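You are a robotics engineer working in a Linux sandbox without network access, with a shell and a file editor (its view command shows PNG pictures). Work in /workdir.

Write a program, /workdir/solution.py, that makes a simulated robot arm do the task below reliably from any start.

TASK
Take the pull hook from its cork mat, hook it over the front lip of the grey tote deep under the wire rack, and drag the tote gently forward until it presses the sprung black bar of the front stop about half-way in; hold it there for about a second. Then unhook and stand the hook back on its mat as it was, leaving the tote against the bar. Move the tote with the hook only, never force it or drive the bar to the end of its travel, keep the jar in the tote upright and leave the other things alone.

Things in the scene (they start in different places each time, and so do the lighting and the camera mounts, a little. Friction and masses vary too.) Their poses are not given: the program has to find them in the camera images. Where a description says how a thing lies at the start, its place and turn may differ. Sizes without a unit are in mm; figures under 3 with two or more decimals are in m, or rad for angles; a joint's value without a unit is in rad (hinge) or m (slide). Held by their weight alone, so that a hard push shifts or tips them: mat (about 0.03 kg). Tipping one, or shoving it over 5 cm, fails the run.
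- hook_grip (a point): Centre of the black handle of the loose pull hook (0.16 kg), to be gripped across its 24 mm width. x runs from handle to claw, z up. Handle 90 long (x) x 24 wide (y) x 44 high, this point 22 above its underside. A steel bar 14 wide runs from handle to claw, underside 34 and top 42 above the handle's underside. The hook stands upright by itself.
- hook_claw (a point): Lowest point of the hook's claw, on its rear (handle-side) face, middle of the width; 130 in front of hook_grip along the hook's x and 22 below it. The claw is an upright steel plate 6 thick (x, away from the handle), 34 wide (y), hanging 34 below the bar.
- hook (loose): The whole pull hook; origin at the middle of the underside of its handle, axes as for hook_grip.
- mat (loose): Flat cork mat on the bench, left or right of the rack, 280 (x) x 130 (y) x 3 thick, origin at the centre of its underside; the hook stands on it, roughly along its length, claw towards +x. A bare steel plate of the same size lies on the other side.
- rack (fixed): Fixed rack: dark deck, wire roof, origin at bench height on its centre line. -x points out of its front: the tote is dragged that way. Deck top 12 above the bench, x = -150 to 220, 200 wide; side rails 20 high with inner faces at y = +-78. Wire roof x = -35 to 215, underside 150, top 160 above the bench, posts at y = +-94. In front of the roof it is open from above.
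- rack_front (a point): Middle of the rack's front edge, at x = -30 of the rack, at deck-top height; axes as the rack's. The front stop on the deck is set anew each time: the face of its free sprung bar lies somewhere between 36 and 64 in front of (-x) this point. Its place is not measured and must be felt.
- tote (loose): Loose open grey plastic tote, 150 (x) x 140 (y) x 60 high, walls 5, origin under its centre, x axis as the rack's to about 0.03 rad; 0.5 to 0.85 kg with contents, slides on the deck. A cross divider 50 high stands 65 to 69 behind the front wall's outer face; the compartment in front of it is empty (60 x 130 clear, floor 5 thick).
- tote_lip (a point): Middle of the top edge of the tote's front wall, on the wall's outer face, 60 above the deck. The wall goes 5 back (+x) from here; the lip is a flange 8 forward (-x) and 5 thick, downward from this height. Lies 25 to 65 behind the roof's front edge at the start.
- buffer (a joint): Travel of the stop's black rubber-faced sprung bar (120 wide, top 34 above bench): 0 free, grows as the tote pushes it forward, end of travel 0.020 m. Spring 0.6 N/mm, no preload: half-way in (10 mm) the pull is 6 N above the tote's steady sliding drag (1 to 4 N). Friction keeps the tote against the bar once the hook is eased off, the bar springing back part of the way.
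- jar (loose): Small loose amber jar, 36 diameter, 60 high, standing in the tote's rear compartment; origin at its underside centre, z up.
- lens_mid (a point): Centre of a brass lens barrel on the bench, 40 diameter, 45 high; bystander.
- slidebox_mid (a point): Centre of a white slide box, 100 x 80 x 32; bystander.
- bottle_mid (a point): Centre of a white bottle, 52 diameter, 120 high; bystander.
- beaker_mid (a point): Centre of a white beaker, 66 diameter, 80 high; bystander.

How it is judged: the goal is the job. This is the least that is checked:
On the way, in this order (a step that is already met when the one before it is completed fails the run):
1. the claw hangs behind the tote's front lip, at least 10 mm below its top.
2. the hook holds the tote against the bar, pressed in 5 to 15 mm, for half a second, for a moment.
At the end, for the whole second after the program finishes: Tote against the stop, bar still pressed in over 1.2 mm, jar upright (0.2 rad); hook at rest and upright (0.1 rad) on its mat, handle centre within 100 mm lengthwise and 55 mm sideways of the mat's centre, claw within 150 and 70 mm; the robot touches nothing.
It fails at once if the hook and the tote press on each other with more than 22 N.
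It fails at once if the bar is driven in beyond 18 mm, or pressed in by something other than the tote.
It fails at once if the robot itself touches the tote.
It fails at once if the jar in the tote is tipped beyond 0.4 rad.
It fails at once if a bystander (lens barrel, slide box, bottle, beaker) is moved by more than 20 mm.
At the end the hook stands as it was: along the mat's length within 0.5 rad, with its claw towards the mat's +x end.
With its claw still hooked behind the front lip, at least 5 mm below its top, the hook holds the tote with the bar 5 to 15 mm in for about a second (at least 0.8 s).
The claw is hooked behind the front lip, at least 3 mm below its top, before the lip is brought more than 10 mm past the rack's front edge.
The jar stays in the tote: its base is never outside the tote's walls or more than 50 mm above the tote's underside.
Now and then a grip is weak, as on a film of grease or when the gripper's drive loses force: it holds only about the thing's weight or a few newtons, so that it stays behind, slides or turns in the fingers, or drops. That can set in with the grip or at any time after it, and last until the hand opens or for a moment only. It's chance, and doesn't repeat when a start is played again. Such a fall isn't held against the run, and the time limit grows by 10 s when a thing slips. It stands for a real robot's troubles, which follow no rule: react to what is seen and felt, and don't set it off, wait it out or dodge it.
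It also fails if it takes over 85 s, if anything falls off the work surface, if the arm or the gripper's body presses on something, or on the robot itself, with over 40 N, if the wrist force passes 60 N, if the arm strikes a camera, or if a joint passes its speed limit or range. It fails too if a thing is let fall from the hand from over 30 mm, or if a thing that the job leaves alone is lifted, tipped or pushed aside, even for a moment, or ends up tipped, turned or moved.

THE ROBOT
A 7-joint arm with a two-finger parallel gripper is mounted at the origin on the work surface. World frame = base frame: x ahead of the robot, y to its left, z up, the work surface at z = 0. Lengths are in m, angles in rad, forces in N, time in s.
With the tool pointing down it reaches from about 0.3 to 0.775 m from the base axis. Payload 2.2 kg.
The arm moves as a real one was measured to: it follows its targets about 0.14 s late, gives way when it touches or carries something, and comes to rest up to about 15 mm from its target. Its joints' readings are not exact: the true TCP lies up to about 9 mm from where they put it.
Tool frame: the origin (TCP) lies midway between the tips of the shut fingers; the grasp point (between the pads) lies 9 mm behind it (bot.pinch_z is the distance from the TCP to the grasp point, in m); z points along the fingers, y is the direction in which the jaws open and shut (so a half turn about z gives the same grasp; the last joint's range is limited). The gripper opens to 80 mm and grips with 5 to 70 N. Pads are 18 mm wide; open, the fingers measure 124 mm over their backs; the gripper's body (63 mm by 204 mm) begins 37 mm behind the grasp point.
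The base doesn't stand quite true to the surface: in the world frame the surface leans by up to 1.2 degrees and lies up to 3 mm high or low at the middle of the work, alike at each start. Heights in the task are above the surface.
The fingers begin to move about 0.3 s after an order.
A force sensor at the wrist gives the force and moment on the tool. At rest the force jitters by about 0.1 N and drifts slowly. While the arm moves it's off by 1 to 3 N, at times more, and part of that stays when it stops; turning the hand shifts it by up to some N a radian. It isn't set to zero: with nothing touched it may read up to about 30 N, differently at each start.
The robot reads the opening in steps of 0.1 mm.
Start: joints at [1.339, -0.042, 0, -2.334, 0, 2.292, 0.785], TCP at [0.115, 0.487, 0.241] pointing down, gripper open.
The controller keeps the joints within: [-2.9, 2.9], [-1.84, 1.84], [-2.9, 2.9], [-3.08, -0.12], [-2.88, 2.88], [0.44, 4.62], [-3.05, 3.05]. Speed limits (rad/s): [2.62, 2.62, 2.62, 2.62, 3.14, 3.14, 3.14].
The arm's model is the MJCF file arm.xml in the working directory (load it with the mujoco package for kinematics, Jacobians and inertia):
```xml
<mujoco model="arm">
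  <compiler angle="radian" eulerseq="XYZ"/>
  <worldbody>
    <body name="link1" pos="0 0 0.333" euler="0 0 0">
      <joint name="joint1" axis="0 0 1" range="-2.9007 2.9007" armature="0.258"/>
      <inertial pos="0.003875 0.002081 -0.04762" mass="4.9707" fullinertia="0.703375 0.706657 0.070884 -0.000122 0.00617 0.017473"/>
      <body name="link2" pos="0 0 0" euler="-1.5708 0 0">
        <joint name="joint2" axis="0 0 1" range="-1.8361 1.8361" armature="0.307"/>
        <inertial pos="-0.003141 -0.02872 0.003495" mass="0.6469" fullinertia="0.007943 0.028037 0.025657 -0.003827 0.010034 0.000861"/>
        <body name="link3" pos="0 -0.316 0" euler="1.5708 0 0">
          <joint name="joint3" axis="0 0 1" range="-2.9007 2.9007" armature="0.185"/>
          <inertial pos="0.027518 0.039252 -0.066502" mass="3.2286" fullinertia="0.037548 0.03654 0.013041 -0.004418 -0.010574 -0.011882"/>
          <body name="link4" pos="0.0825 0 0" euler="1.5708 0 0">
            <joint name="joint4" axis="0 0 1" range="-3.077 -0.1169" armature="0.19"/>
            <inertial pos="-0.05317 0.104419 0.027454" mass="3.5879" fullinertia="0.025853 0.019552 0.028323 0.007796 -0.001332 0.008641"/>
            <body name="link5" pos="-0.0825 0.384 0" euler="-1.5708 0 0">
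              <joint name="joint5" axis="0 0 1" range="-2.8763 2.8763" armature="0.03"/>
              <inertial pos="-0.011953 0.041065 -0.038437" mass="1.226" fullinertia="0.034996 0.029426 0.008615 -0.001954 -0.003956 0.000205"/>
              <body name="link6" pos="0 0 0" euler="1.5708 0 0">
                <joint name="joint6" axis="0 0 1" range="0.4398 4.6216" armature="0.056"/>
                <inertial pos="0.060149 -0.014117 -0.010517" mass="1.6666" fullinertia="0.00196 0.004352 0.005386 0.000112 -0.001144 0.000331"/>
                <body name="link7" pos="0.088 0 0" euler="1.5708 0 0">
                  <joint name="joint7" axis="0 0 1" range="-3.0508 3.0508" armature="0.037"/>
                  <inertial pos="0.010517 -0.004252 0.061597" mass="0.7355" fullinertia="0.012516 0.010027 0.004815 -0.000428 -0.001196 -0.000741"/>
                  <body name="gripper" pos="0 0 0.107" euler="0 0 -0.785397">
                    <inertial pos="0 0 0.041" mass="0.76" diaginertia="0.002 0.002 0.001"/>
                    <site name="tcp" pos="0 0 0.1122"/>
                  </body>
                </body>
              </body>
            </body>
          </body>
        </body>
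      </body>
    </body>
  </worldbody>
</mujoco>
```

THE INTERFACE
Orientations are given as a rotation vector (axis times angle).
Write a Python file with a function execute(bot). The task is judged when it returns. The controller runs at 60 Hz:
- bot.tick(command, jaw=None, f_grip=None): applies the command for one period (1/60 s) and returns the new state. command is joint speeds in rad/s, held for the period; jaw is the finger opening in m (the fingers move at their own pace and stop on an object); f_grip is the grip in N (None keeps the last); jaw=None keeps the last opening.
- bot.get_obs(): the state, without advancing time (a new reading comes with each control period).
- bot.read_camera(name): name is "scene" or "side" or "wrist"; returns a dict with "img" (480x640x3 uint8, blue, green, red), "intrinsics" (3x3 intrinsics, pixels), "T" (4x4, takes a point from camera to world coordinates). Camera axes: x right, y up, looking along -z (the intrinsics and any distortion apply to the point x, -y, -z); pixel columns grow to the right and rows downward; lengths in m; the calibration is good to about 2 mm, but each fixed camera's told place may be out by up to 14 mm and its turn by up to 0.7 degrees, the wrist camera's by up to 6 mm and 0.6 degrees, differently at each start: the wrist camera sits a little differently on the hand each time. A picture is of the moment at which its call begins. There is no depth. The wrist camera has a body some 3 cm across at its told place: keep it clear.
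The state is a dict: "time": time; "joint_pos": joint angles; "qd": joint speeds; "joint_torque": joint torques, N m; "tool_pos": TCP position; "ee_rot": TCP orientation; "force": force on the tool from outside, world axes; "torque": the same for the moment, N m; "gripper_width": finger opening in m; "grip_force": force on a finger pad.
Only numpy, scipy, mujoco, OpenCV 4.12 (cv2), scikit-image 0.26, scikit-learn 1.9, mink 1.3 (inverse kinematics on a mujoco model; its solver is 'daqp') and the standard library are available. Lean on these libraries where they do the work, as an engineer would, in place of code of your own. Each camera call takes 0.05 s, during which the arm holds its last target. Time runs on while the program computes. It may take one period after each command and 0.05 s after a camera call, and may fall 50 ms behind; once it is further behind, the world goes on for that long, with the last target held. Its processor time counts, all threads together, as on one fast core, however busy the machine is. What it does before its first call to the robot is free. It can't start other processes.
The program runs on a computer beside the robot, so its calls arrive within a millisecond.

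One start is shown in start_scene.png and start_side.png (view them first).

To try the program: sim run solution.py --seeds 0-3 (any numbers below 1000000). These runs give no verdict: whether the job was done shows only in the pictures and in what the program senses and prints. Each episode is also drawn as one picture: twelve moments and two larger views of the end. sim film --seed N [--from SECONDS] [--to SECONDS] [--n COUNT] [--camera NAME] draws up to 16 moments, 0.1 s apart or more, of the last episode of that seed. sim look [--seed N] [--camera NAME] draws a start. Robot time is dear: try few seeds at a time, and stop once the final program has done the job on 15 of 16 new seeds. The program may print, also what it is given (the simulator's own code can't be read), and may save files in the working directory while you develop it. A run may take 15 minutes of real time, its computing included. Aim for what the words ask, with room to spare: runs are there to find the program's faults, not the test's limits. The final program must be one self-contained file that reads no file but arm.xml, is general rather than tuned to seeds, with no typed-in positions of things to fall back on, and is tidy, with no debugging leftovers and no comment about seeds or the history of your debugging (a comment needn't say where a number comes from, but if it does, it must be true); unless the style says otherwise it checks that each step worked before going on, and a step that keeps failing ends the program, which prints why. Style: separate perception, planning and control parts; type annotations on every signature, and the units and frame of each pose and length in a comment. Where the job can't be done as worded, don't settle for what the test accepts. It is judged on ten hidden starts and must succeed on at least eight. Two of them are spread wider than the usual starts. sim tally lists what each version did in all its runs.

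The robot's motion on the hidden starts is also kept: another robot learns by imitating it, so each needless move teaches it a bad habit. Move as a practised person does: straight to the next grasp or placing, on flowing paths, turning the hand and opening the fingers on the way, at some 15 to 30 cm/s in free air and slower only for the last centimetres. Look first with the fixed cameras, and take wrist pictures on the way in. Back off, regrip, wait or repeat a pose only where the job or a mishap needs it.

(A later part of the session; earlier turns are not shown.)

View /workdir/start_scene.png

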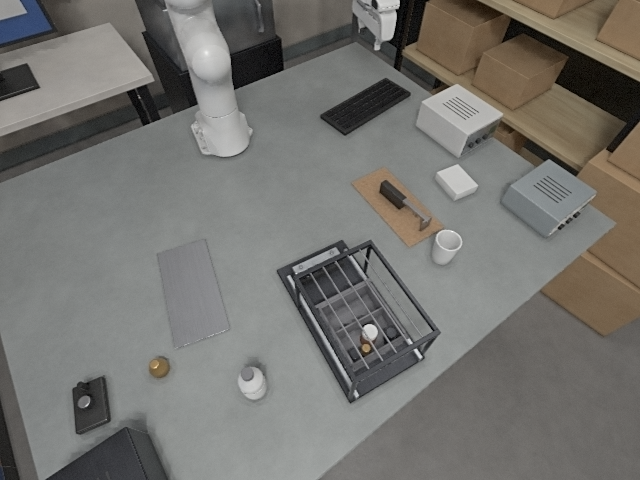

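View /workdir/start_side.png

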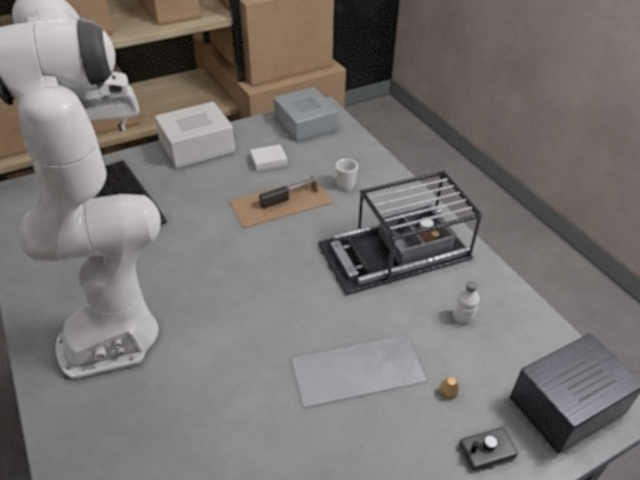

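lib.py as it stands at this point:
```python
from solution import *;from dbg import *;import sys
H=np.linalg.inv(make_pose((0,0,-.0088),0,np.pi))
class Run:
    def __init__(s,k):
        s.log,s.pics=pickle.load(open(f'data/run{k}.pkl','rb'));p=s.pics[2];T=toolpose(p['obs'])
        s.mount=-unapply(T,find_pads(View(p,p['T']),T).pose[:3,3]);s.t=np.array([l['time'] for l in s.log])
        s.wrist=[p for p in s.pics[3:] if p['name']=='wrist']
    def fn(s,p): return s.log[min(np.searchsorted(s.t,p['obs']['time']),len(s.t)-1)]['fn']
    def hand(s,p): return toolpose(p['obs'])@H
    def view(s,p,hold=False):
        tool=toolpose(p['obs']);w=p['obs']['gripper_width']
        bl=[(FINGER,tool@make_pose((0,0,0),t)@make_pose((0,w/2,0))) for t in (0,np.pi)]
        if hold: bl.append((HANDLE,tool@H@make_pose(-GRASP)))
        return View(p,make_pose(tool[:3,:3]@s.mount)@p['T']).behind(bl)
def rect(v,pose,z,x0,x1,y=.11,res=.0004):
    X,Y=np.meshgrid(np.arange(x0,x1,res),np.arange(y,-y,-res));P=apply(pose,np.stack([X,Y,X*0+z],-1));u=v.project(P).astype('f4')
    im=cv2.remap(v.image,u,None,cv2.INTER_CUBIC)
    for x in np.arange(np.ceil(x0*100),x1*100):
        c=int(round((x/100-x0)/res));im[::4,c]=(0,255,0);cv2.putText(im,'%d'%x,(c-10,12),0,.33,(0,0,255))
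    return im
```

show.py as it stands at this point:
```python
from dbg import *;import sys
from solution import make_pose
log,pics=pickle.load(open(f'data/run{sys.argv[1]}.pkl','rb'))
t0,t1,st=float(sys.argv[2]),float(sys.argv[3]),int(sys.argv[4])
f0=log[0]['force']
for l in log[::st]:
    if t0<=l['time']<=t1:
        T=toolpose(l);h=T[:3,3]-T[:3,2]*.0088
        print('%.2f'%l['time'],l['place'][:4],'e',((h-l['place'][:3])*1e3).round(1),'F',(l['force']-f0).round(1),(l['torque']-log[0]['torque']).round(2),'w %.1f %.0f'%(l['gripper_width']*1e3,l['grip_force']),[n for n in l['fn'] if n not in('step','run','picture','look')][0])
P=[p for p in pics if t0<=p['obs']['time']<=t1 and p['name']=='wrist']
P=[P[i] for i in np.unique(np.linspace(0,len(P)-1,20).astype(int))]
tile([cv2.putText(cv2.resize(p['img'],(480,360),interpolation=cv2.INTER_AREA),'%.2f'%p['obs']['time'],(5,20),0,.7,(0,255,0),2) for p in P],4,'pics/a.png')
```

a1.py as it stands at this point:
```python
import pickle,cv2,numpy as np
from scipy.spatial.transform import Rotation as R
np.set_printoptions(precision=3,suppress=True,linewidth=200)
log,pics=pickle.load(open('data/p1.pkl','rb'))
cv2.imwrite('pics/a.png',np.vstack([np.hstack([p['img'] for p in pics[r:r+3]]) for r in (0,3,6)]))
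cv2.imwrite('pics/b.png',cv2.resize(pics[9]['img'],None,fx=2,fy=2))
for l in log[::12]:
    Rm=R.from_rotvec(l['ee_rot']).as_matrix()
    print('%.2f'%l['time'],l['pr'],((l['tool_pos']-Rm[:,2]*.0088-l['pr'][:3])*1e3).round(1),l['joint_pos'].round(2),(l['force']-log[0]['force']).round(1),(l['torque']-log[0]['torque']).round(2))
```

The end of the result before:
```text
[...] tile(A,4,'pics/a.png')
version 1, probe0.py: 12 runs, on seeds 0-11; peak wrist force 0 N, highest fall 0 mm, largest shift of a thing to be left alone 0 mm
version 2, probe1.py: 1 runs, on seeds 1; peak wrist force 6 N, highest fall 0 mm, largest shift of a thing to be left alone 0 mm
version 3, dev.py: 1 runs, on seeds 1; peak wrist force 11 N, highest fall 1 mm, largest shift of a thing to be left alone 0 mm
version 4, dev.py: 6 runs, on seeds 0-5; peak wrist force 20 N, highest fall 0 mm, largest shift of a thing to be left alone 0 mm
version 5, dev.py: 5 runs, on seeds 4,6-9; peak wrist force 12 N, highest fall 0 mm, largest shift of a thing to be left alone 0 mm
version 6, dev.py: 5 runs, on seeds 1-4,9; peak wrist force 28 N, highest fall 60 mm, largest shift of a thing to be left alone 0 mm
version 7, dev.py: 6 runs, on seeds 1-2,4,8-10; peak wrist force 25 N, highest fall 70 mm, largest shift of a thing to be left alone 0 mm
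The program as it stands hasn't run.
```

```bash
cd /workdir && cat last.txt | grep -v -E "drawn|DBG (rack|hook)"; cat > t9.py <<'E'
from lib import *
A=[]
for k in (2,8,9):
    r=Run(k)
    P=[p for p in r.wrist if 'let_go' in r.fn(p)][-2:]
    for p in P: A.append(cv2.putText(p['img'].copy(),'%d %.1f'%(k,p['obs']['time']),(5,20),0,.7,(0,255,0),2))
    A.append(r.pics[-1]['img'])
tile(A,3,'pics/a.png')
E
python t9.py; for k in 2 8 9; do cp data/run$k.pkl data/run91$k.pkl; done
```

View /workdir/pics/a.png

```text
seed 1: ran (28.01 s, 0.54 s of it while the program computed)
  peaks (forces smoothed over 0.04 s; joint_speed as a share of its limit): {'wrist_N': 24.79, 'joint_speed': 0.79}
  printed:
    DBG grip [ -0.077  -0.403 -29.166   0.     -0.003  -0.005] [  0.237  -0.407 -29.034   0.002  -0.005  -0.   ]
    DBG slip [ 15.687  -0.408 -39.561   0.003   0.893   0.003] (0.10543688386678696, 0.673031747341156, np.float64(140.66881709433645)) 5.0583
    At 5.1 s the hook slipped in the fingers.
    DBG moved [ 15.687  -0.408 -39.561   0.003   0.893   0.003] [-0.117  0.065 -0.024]
    INJ ['hook_tote', 0.0, 0.0241, 99] 4.3-9.7
    DBG loose 0.68 rack [-197.327  145.07     1.758   -0.052   -0.      -0.001] mat [ -53.867 -148.587    0.154]
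    DBG grip [  0.041  -0.227 -29.016  -0.001  -0.005  -0.009] [ -0.816  -0.432 -28.608   0.003  -0.006  -0.   ]
    DBG wall -0.0957 0.0075 drag 3.7 hold 9.0 [-0.093  0.     0.052] start 0.012999999999999963
    DBG lip -0.09542763128122564 -0.09442763128122558
    DBG loose 0.75 rack [-145.802  282.791    1.958   -0.313    0.      -0.004] mat [-29.092   1.174  -0.102]
    REC 61b4be
seed 2: ran (18.77 s, 1.95 s of it while the program computed)
  peaks (forces smoothed over 0.04 s; joint_speed as a share of its limit): {'wrist_N': 12.05, 'joint_speed': 0.75}
  printed:
    DBG grip [  0.265  -0.203 -29.045  -0.001   0.      0.001] [ -0.2    -0.204 -28.984   0.      0.001  -0.   ]
    At 4.0 s the grip went weak.
    DBG moved [ -0.2    -0.204 -28.984   0.      0.001  -0.   ] [-0.154  0.318  0.017]
    DBG loose 0.85 rack [-280.418  334.437    1.81    -0.095   -0.      -0.002] mat [-58.173   7.166  -0.114]
    DBG grip [  0.156  -0.084 -29.122  -0.001  -0.003  -0.008] [ -0.414   0.342 -28.312   0.     -0.002  -0.   ]
    INJ ['press_stop', 0.3, 0.03, 0.3] 13.0-13.3
    At 13.4 s the hook fell out of the fingers.
    DBG lip 0.0032484044101140637 -0.001751595589885903
    DBG loose 0.39 rack [-115.091   66.581    2.953    0.014   -0.011    0.007] mat [ 106.797 -272.808   -0.013]
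    DBG loose 0.46 rack [-117.622  -71.651   35.929   -0.111    0.236   -0.032] mat [ 100.512 -410.983   -0.137]
    Stopped: the hook is not to be seen standing upright; it may have fallen over.
    REC 9eb819
seed 4: ran (18.58 s, 0.47 s of it while the program computed)
  peaks (forces smoothed over 0.04 s; joint_speed as a share of its limit): {'wrist_N': 8.94, 'joint_speed': 0.84}
  printed:
    DBG grip [  0.213  -0.551 -29.071  -0.001  -0.003   0.   ] [  0.276  -0.516 -28.368   0.002  -0.002  -0.   ]
    INJ ['hook_tote', 2.1, 0.0243, 0.06] 6.4-6.5
    DBG wall -0.0863 0.00775 drag 3.3 hold 8.3 [-0.084  0.     0.052] start 0.024999999999999988
    DBG lip -0.08300936724444057 -0.08400936724444052
    DBG loose 0.79 rack [-228.433  251.192    2.237    0.209   -0.      -0.002] mat [-58.098  21.353   0.054]
    REC 2859a8
seed 8: ran (22.95 s, 2.58 s of it while the program computed)
  peaks (forces smoothed over 0.04 s; joint_speed as a share of its limit): {'wrist_N': 9.75, 'joint_speed': 0.81}
  printed:
    DBG grip [ -0.102  -0.226 -29.117   0.001   0.001   0.001] [  0.557   0.677 -30.188  -0.004   0.001  -0.   ]
    DBG wall -0.0804 0.0075 drag 3.8 hold 9.2 [-0.078  0.     0.052] start -0.0019999999999999254
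    INJ ['unhook', 0.7, 0.03, 0.3] 12.5-12.8
    At 12.9 s the hook fell out of the fingers.
    DBG lip -0.07822134966617873 -0.07922134966617866
    DBG loose 0.75 rack [-145.251  -67.864   40.402   -0.03     0.089   -0.004] mat [  -0.731 -339.961    0.014]
    At 16.1 s the hook was not where it was expected.
    DBG loose 0.56 rack [-104.387  -83.754   42.42    -0.022    0.177    0.003] mat [  40.79  -354.036    0.022]
    At 18.4 s the hook was not where it was expected.
    DBG loose 0.51 rack [-61.341 -49.392   5.53   -0.011   0.016  -0.   ] mat [  82.325 -317.838    0.033]
    DBG loose 0.46 rack [-112.469  -86.349   34.86     0.056    0.007    0.007] mat [  32.84  -356.989    0.1  ]
    Stopped: the hook is not to be seen standing upright; it may have fallen over.
    REC b8a17a
seed 9: ran (19.05 s, 0.63 s of it while the program computed)
  peaks (forces smoothed over 0.04 s; joint_speed as a share of its limit): {'wrist_N': 4.82, 'joint_speed': 0.82}
  printed:
    DBG grip [ -0.176  -0.533 -29.094  -0.001   0.002   0.002] [  0.545  -0.243 -28.827  -0.001   0.004  -0.   ]
    At 12.0 s the stop's spring was not felt.
    DBG moved [  0.545  -0.243 -28.827  -0.001   0.004  -0.   ] [-0.113 -0.     0.052]
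    DBG lip -0.06731725218597118 -0.11631725218597118
    INJ ['press_stop', 2.0, 0.0242, 99] 9.4-15.1
    DBG loose 0.34 rack [-202.971   93.201   -2.098   -0.06    -0.028   -0.03 ] mat [ -40.331 -173.285   -0.047]
    DBG loose 0.54 rack [-132.566   79.808   -0.579   -0.076    0.055    0.003] mat [  30.238 -185.775   -0.064]
    Stopped: the hook is not to be seen standing upright; it may have fallen over.
    REC bbda2e
seed 10: ran (28.38 s, 0.55 s of it while the program computed)
  peaks (forces smoothed over 0.04 s; joint_speed as a share of its limit): {'wrist_N': 9.78, 'joint_speed': 0.63}
  printed:
    DBG grip [  0.548   0.904 -28.956  -0.001  -0.      0.009] [  1.627  -0.452 -28.424   0.003  -0.002   0.   ]
    DBG wall -0.0904 0.0075 drag 3.9 hold 8.9 [-0.088  0.     0.052] start 0.005999999999999953
    DBG lip -0.08933705103812341 -0.08933705103812338
    INJ ['put_back', 0.9, 0.03, 0.3] 17.6-17.9
    At 18.0 s the hook fell out of the fingers.
    DBG loose 0.77 rack [-178.471 -135.789    6.741   -1.224   -0.      -0.001] mat [ -49.012 -161.228    1.695]
    DBG grip [ -0.184  -0.649 -29.539   0.     -0.004  -0.009] [  0.97   -0.856 -30.369   0.002  -0.006  -0.   ]
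    DBG loose 0.8 rack [-152.404 -292.928    6.497   -3.009    0.       0.001] mat [-39.819  -2.213  -0.09 ]
    REC 3b4e7b
6 run
```

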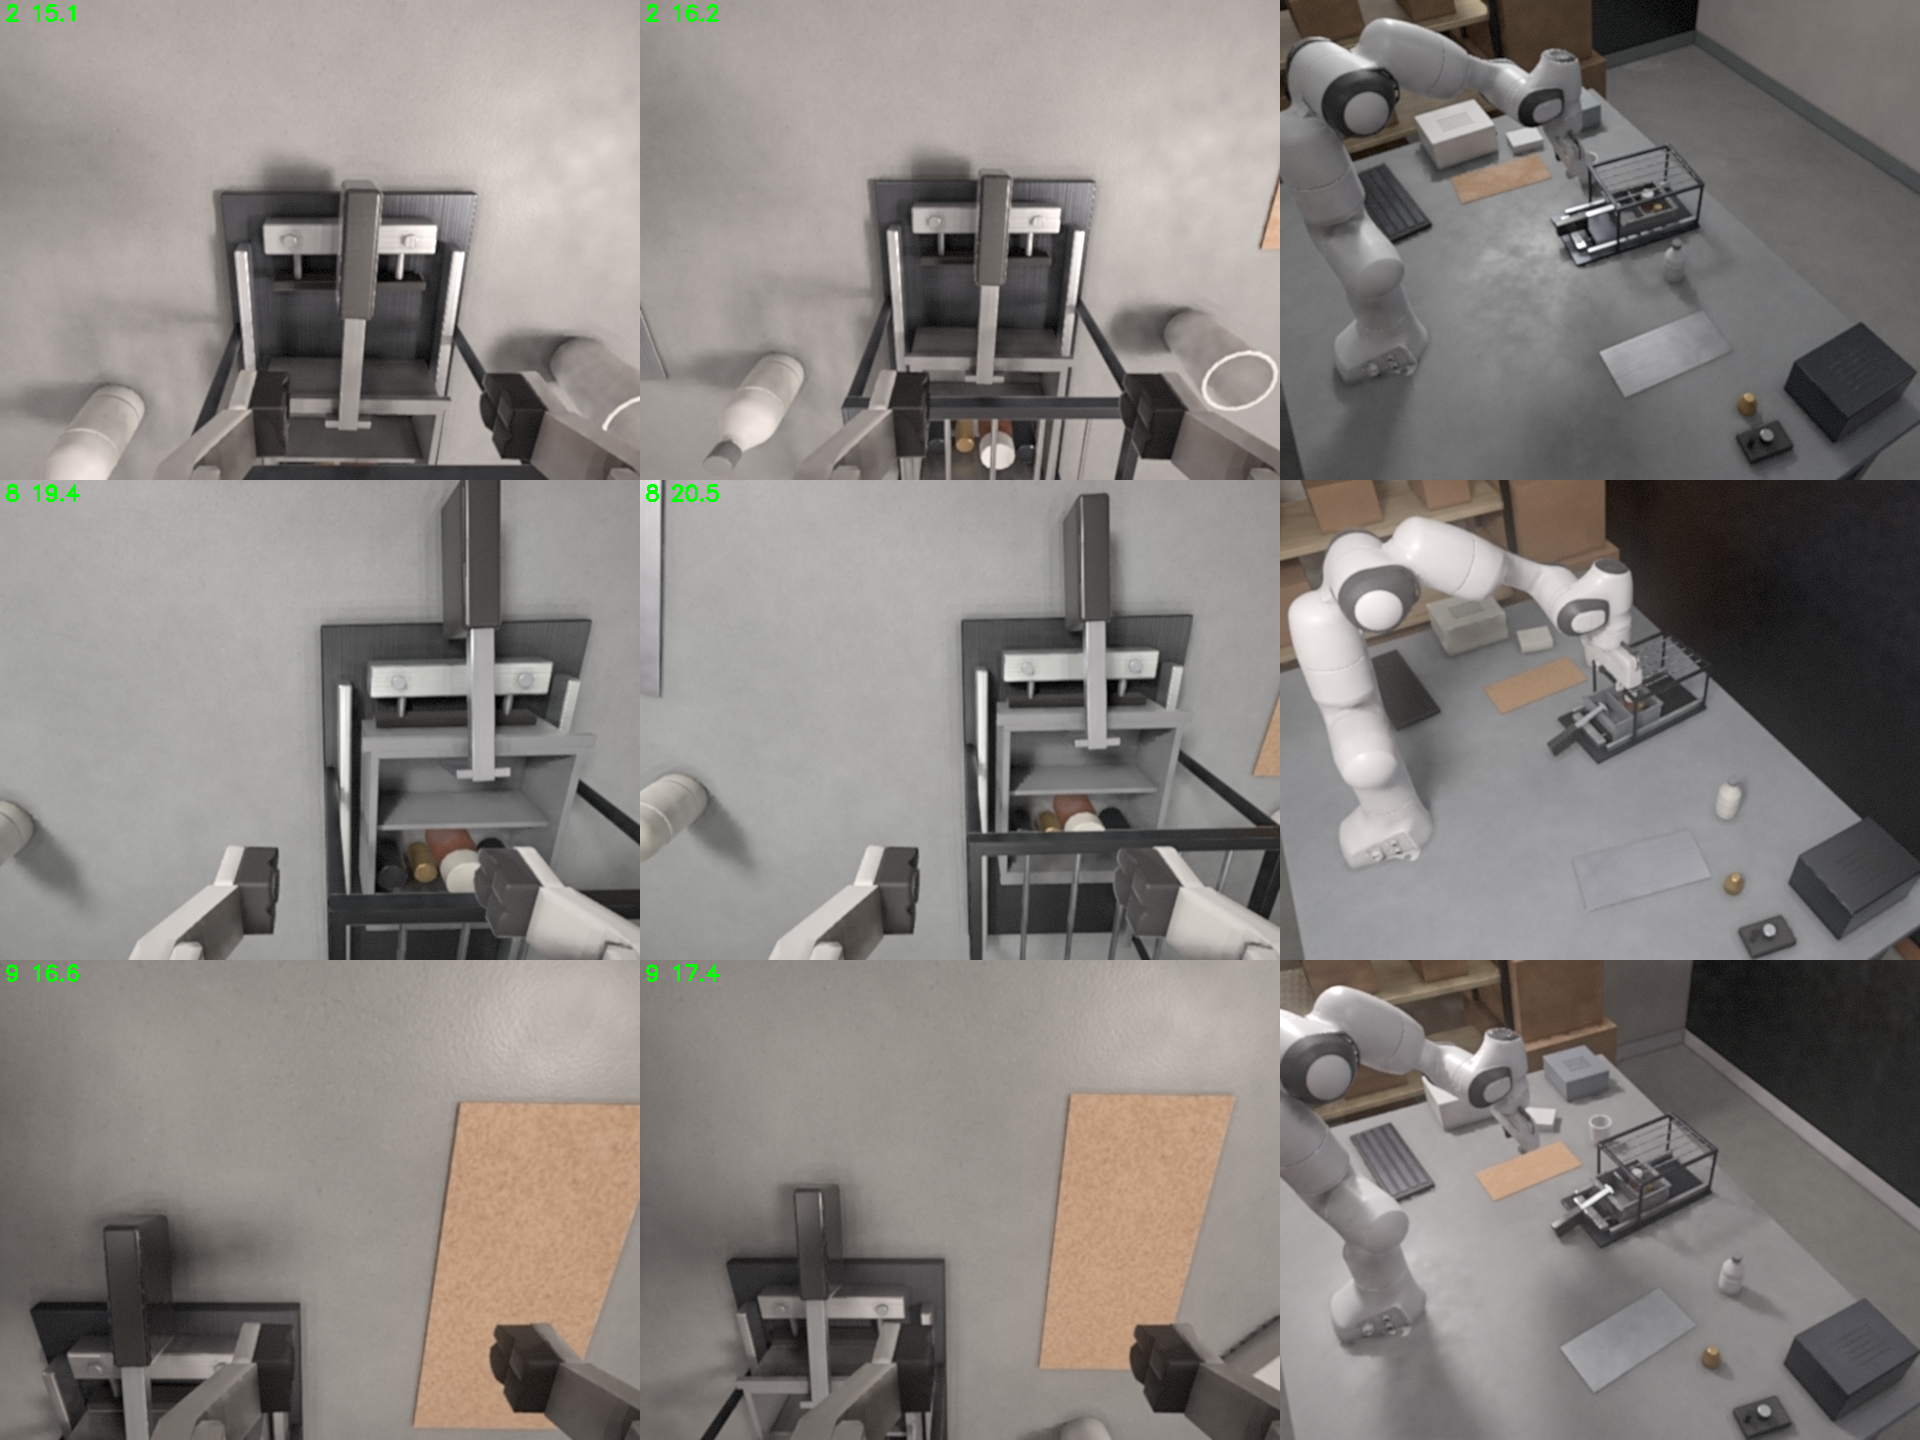

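```bash
cd /workdir && grep -E "^seed|DBG rack 2" last.txt | awk '/^seed/{print;next}{l=$0; print l}' | cut -c1-100; python - <<'E'
from lib import *
for k in (912,918,919):
    r=Run(k)
    for p in r.wrist:
        f=r.fn(p)
        if 'let_go' in f or ('pick_up' in f and p['obs']['time']>6) or 'recover' in f: print(k,'%.2f'%p['obs']['time'],ps(r.hand(p))[:4],[n for n in f if n not in('step','run','picture','look')][0])
E
python show.py 919 8.5 12.2 12 | cut -c1-150
```

View /workdir/pics/a.png

```text
seed 1: ran (28.01 s, 0.54 s of it while the program computed)
    DBG rack 2 [582.974 -26.079  11.823   0.142  -0.      0.001] 0.84 0 38
    DBG rack 2 [585.995 -29.414   7.547   0.141  -0.      0.   ] 0.99 17 33
    DBG rack 2 [585.911 -29.714   7.375   0.139  -0.     -0.001] 0.97 25 40
    DBG rack 2 [585.496 -29.792   7.046   0.137  -0.     -0.001] 0.85 37 54
seed 2: ran (18.77 s, 1.95 s of it while the program computed)
    DBG rack 2 [641.292  82.006  -0.748  -0.114  -0.     -0.   ] 0.72 0 38
    DBG rack 2 [636.703  77.504   4.918  -0.124  -0.      0.001] 0.83 17 45
    DBG rack 2 [638.98   77.025   4.556  -0.129   0.001   0.002] 0.86 24 53
    DBG rack 2 [638.706  76.827   4.469  -0.131   0.001   0.002] 0.76 35 62
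seed 4: ran (18.58 s, 0.47 s of it while the program computed)
    DBG rack 2 [689.044  -3.21   -0.994  -0.121  -0.     -0.   ] 0.79 0 43
    DBG rack 2 [684.483   1.291   5.431  -0.121  -0.001  -0.001] 1.0 13 40
    DBG rack 2 [684.034   1.019   5.203  -0.122  -0.001  -0.002] 0.98 23 49
    DBG rack 2 [683.539   0.883   4.921  -0.123  -0.001  -0.003] 0.86 35 62
seed 8: ran (22.95 s, 2.58 s of it while the program computed)
    DBG rack 2 [641.928  60.572  -0.255   0.082  -0.      0.001] 0.76 0 45
    DBG rack 2 [638.01   64.093   5.927   0.081   0.     -0.   ] 0.99 17 35
    DBG rack 2 [638.372  64.05    5.644   0.078   0.     -0.   ] 0.97 25 43
    DBG rack 2 [638.138  64.182   5.426   0.078   0.001   0.   ] 0.88 35 54
seed 9: ran (19.05 s, 0.63 s of it while the program computed)
    DBG rack 2 [648.093  30.634   0.537   0.086   0.      0.001] 0.8 0 43
    DBG rack 2 [644.979  33.525   5.355   0.082   0.     -0.001] 1.0 12 46
    DBG rack 2 [644.976  33.733   5.218   0.081   0.001  -0.001] 0.97 23 52
    DBG rack 2 [644.697  33.618   5.009   0.08    0.002   0.   ] 0.87 32 64
seed 10: ran (28.38 s, 0.55 s of it while the program computed)
    DBG rack 2 [646.013 -49.849   7.119  -0.099   0.     -0.   ] 0.99 15 24
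    DBG rack 2 [646.11  -50.043   6.92   -0.1    -0.     -0.001] 0.99 16 34
    DBG rack 2 [645.744 -50.082   6.684  -0.099  -0.     -0.   ] 0.99 24 39
    DBG rack 2 [645.372 -50.548   6.46   -0.103   0.     -0.   ] 0.88 35 51
seed 1 drawn, picture: /workdir/pics/film_36_1.png
seed 2 drawn, picture: /workdir/pics/film_36_2.png
seed 4 drawn, picture: /workdir/pics/film_36_4.png
seed 8 drawn, picture: /workdir/pics/film_36_8.png
seed 9 drawn, picture: /workdir/pics/film_36_9.png
seed 10 drawn, picture: /workdir/pics/film_36_10.png
912 4.17 [394.784 449.168  51.481  -0.212] recover
912 7.20 [395.697 450.649 165.46   -0.212] let_go
912 7.28 [395.321 450.218 164.864  -0.212] sight_hook
912 7.58 [396.289 451.342 129.845  -0.217] sight_hook
912 7.88 [396.78  451.913  99.361  -0.217] sight_hook
912 9.20 [397.919 452.678  34.549  -0.213] pick_up
912 15.12 [505.797  93.518 216.95   -0.131] let_go
912 16.20 [505.757  93.681 266.852  -0.131] let_go
918 14.81 [443.109  48.365 218.074   0.082] let_go
918 15.51 [460.135  27.756 204.849   0.069] sight_hook
918 15.81 [496.202 -10.778 169.17    0.049] sight_hook
918 16.11 [496.878 -14.27  135.871   0.049] sight_hook
918 17.18 [499.772 -14.331 218.119   0.048] let_go
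918 17.75 [493.818 -16.157 207.637   0.045] sight_hook
918 18.05 [536.119 -26.121 174.953   0.052] sight_hook
918 18.35 [539.882 -26.564 137.475   0.055] sight_hook
918 19.42 [544.191 -26.775 218.15    0.055] let_go
918 20.52 [544.023 -26.892 267.714   0.054] let_go
919 12.12 [402.171  14.29   86.469   0.081] recover
919 16.62 [389.347 153.035 163.551   0.081] let_go
919 17.43 [388.991 152.871 232.76    0.082] let_go
8.68 [0.479 0.021 0.086 0.081] e [ 0.7  0.4 -0. ] F [ 2.7  0.8 -3.5] [-0.01 -0.38 -0.1 ] w 23.6 65 press_stop
8.93 [0.472 0.02  0.086 0.081] e [ 0.9  0.6 -0.2] F [ 3.3  0.8 -3.1] [ 0.   -0.51 -0.1 ] w 23.6 65 press_stop
9.12 [0.467 0.02  0.086 0.081] e [ 0.5  0.6 -0. ] F [ 2.7  0.3 -3. ] [ 0.01 -0.5  -0.1 ] w 23.6 65 press_stop
9.38 [0.461 0.019 0.086 0.081] e [ 0.3  0.5 -0.1] F [ 3.1  1.1 -3.4] [ 0.03 -0.52 -0.08] w 23.6 65 press_stop
9.62 [0.456 0.019 0.086 0.081] e [ 0.2  0.3 -0.1] F [ 3.   0.9 -2.9] [ 0.04 -0.56 -0.07] w 23.6 65 press_stop
9.82 [0.451 0.018 0.086 0.081] e [-1.3 -0.  -0. ] F [-0.6  0.2 -0.2] [-0.05  0.17 -0.09] w 24.1 65 press_stop
10.07 [0.446 0.018 0.086 0.081] e [-1.1 -0.   0.5] F [-0.7  0.3 -0.4] [-0.03  0.15 -0.09] w 24.2 65 press_stop
10.28 [0.442 0.018 0.086 0.081] e [-0.8 -0.2  0.1] F [-0.3  0.2 -0.3] [-0.04  0.13 -0.09] w 24.2 65 check_grip
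10.53 [0.436 0.017 0.086 0.081] e [-0.7 -0.2  0.2] F [-0.4  0.3 -0.4] [-0.04  0.13 -0.08] w 24.2 65 press_stop
10.78 [0.431 0.017 0.086 0.081] e [-0.6 -0.2 -0.1] F [-0.8  0.1 -0.2] [-0.04  0.14 -0.09] w 24.2 65 press_stop
10.97 [0.426 0.016 0.086 0.081] e [-0.3 -0.2  0. ] F [-0.4  0.4  0.2] [-0.04  0.12 -0.08] w 24.2 65 press_stop
11.22 [0.421 0.016 0.086 0.081] e [-0.4 -0.3 -0. ] F [-0.2  0.3 -0.6] [-0.04  0.13 -0.09] w 24.2 65 press_stop
11.47 [0.415 0.015 0.086 0.081] e [-0.3 -0.3 -0.1] F [-0.4 -0.1  0.1] [-0.03  0.11 -0.1 ] w 24.2 65 press_stop
11.68 [0.411 0.015 0.086 0.081] e [-0.2 -0.2 -0. ] F [-0.9  0.3 -0.6] [-0.03  0.14 -0.08] w 24.2 65 press_stop
11.93 [0.405 0.015 0.086 0.081] e [-0.3 -0.3 -0.1] F [-0.6  0.  -0.4] [-0.04  0.14 -0.1 ] w 24.2 65 press_stop
12.12 [0.403 0.014 0.086 0.081] e [-0.4 -0.1  0.1] F [-0.3  0.3 -0.3] [-0.05  0.12 -0.09] w 24.2 65 recover
```

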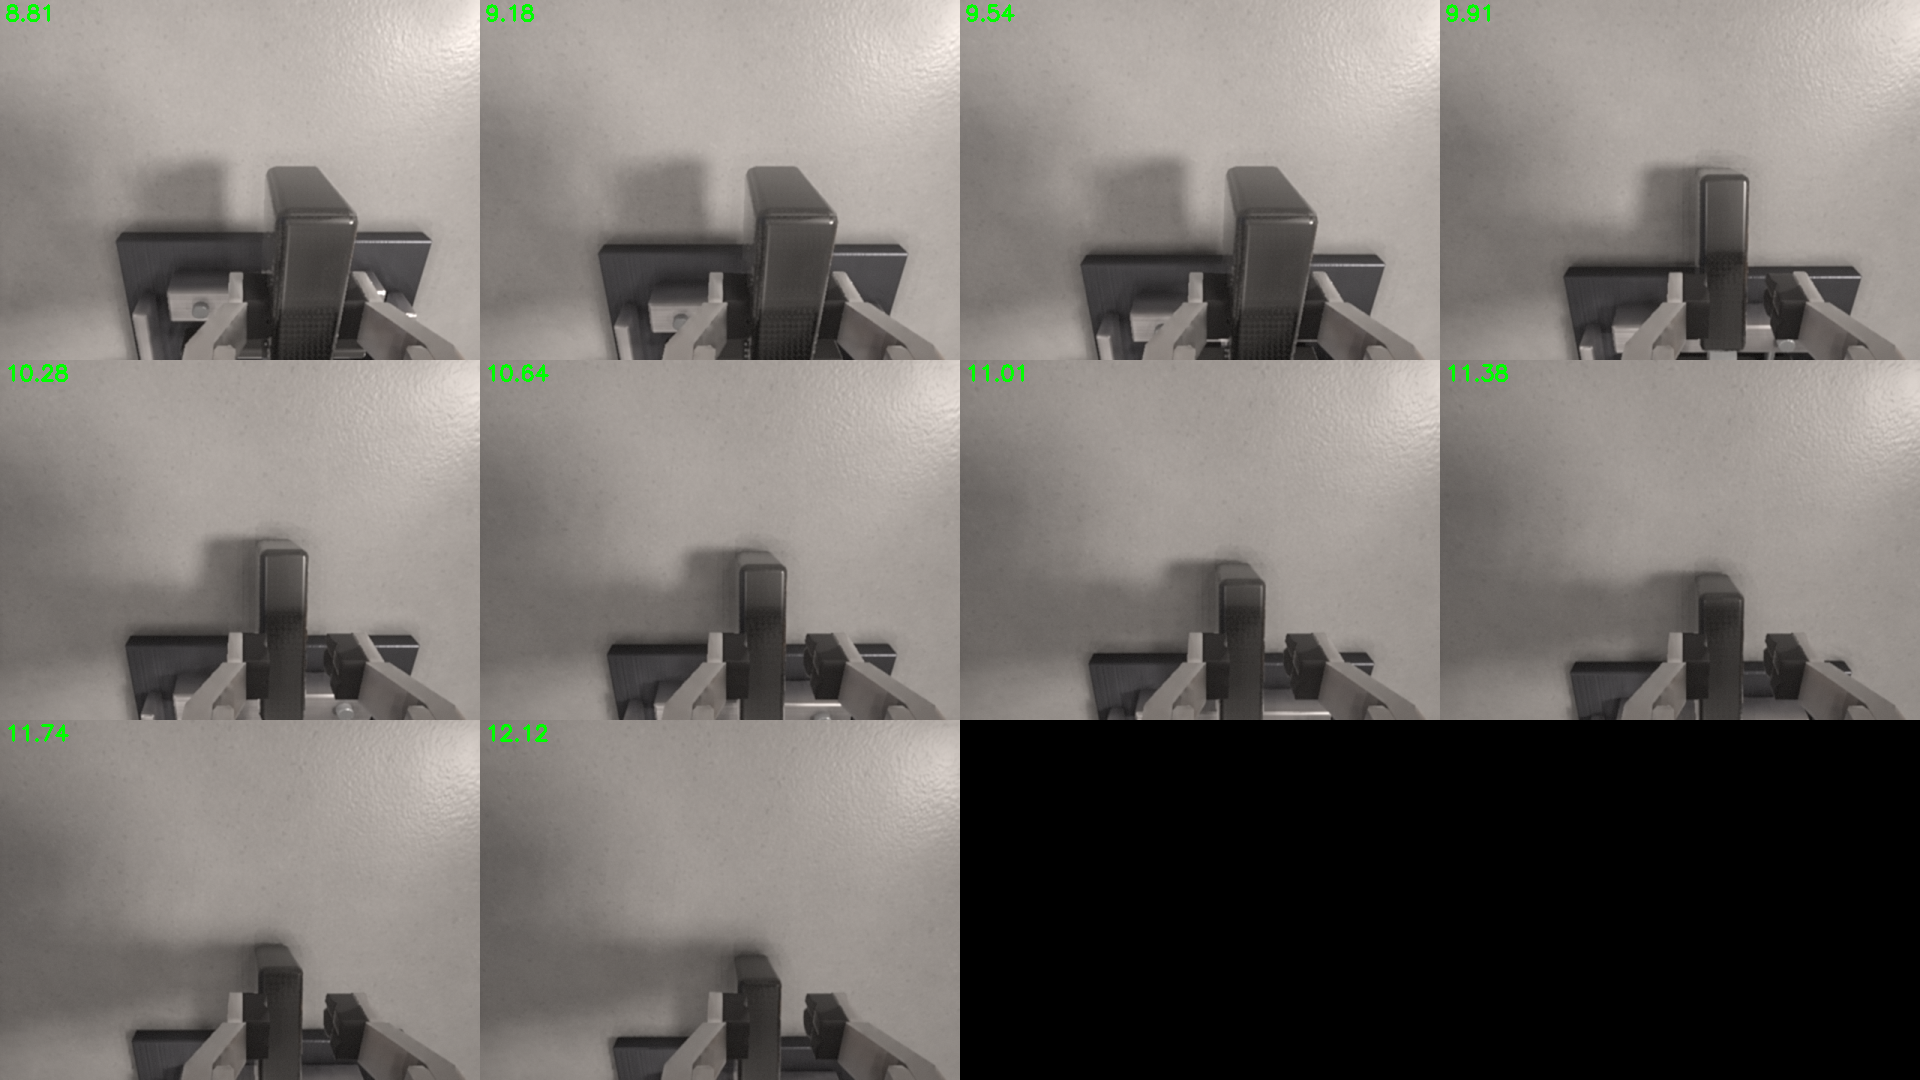

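```bash
cd /workdir && cat > t10.py <<'E'
from lib import *
import time,solution as S
TOP2=Shape([Box((-44.5,-11.5,41),(44.5,11.5,42),STEEL),*BAR_AND_CLAW],0.008)
def on_lip(view,rack,lip,shape):
    poses=[rack@make_pose((lip-0.008,0,.072),yaw,pitch)@make_pose((-along,0,-.034)) for yaw in (-.14,-.07,0,.07,.14) for pitch in (0,-.1,-.2,-.3,-.4) for along in (.08,.11)]
    found=search(view,shape,poses,grid(.02,.032,.004,yaw_of(rack)),.003,70)[:8]
    fits=[refine([view],shape,m.pose,(0.01,0.01,0.008,0.05,0.1,0.1),(10,8,5,3,3)) for m in found]
    return max(fits,key=lambda m:m.score)
A=[]
for k,rk,lip,ts in ((912,(638.7,76.8,4.5,-.131),.003,(15.12,16.2)),(918,(638.1,64.2,5.4,.078),-.078,(14.81,17.18,20.52)),(919,(644.7,33.6,5,.08),-.055,(17.43,)),(902,(637.4,78.2,5,-.121),-.075,(15.31,21.71)),(908,(638.2,64,5.5,.079),-.065,(15.31,)),(903,(645.3,-65.8,6.2,.026),None,(10.34,))):
    r=Run(k);rack=make_pose(np.array(rk[:3])/1e3,rk[3])
    for t in ts:
        p=min(r.wrist,key=lambda p:abs(p['obs']['time']-t));v=r.view(p);it=[]
        for sh in (HOOK_TOP,TOP2):
            t0=time.time();m=on_lip(v,rack,lip or -.05,sh);it.append((sh,m.pose))
            L=np.linalg.inv(rack)@m.pose
            print(k,t,ps(L),'claw',apply(L,CLAW)*1e3,'%.2f %.2fs'%(m.score,time.time()-t0))
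        A.append(draw(v,it,zoom=1)[:,100:580])
tile(A,4,'pics/a.png')
E
python t10.py; cat t6.py
```

View /workdir/pics/a.png

```text
912 15.12 [-117.934    4.201   28.818   -0.034   -0.097    0.007] claw [11.384 -0.15  41.385] 0.67 0.16s
912 15.12 [-119.092    4.508   30.317   -0.035   -0.081    0.009] claw [10.406 -0.038 40.793] 0.76 0.16s
912 16.2 [-117.865    4.405   28.702   -0.034   -0.098    0.001] claw [11.442  0.026 41.375] 0.66 0.16s
912 16.2 [-118.766    4.458   29.653   -0.033   -0.082    0.002] claw [10.727  0.146 40.283] 0.73 0.16s
918 14.81 [-183.767   -2.71    11.569    0.036   -0.261    0.001] claw [-58.258   1.793  45.144] 0.75 0.14s
918 14.81 [-183.877   -2.536   11.769    0.036   -0.26     0.005] claw [-58.323   1.988  45.174] 0.74 0.14s
918 17.18 [-182.803   -1.919   10.222    0.032   -0.281    0.021] claw [-57.961   2.035  46.261] 0.66 0.14s
918 17.18 [-182.836   -1.965   10.308    0.032   -0.279    0.02 ] claw [-57.942   2.06   46.159] 0.63 0.15s
918 20.52 [-183.634   -2.77    12.255    0.061   -0.2      0.004] claw [-56.459   4.955  38.079] 0.64 0.14s
918 20.52 [-184.448   -4.495   15.675    0.071   -0.173   -0.01 ] claw [-56.716   4.565  38.091] 0.59 0.14s
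919 17.43 [-131.004  -20.044   19.829    0.015   -0.146   -0.002] claw [ -2.406 -18.122  38.773] 0.50 0.13s
919 17.43 [-129.662  -17.932   23.112    0.042   -0.198    0.007] claw [ -2.319 -12.631  48.718] 0.44 0.13s
902 15.31 [-187.941   -1.539    7.575   -0.018   -0.369    0.018] claw [-66.724  -3.74   54.497] 0.89 0.15s
902 15.31 [-187.959   -2.067    7.626   -0.018   -0.37     0.003] claw [-66.768  -4.283  54.615] 0.89 0.15s
902 21.71 [-194.5     -2.253   11.498   -0.01    -0.271    0.004] claw [-69.261  -3.449  46.334] 0.74 0.14s
902 21.71 [-194.313   -2.446   10.929   -0.01    -0.276   -0.003] claw [-69.251  -3.71   46.395] 0.76 0.14s
908 15.31 [-181.38     1.284    9.444   -0.008   -0.295    0.011] claw [-57.004   0.315  47.258] 0.82 0.17s
908 15.31 [-178.272    1.362   10.44    -0.012   -0.397    0.014] claw [-58.407  -0.017  60.745] 0.82 0.16s
903 10.34 [-187.121   -7.671   37.11     0.169    0.017    0.029] claw [-58.996  14.222  34.923] 0.44 0.16s
903 10.34 [-176.643   15.792   11.175    0.183   -0.196    0.007] claw [-51.271  39.029  36.509] 0.60 0.16s
from lib import *
for k in map(int,sys.argv[1:]):
    r=Run(k);G=None;out=[]
    for p in r.wrist:
        if not .021<p['obs']['gripper_width']<.028: G=None;continue
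        v=r.view(p);hand=r.hand(p)
        if G is None:
            if p['obs']['time']>15: break
            G=find_grip(v,hand,make_pose(-GRASP+((.022 if k==906 and p['obs']['time']<7 else 0),0,0)));continue
        m=find_slip(v,hand,G);out.append((*find_slip.dbg,m is not None))
    o=np.array(out);print(k,'unmoved min %.2f best min %.2f stray max %.1f med %.1f alarms %d/%d'%(o[:,0].min(),o[:,1].min(),o[:,2].max(),np.median(o[:,2]),o[:,3].sum(),len(o)))
```

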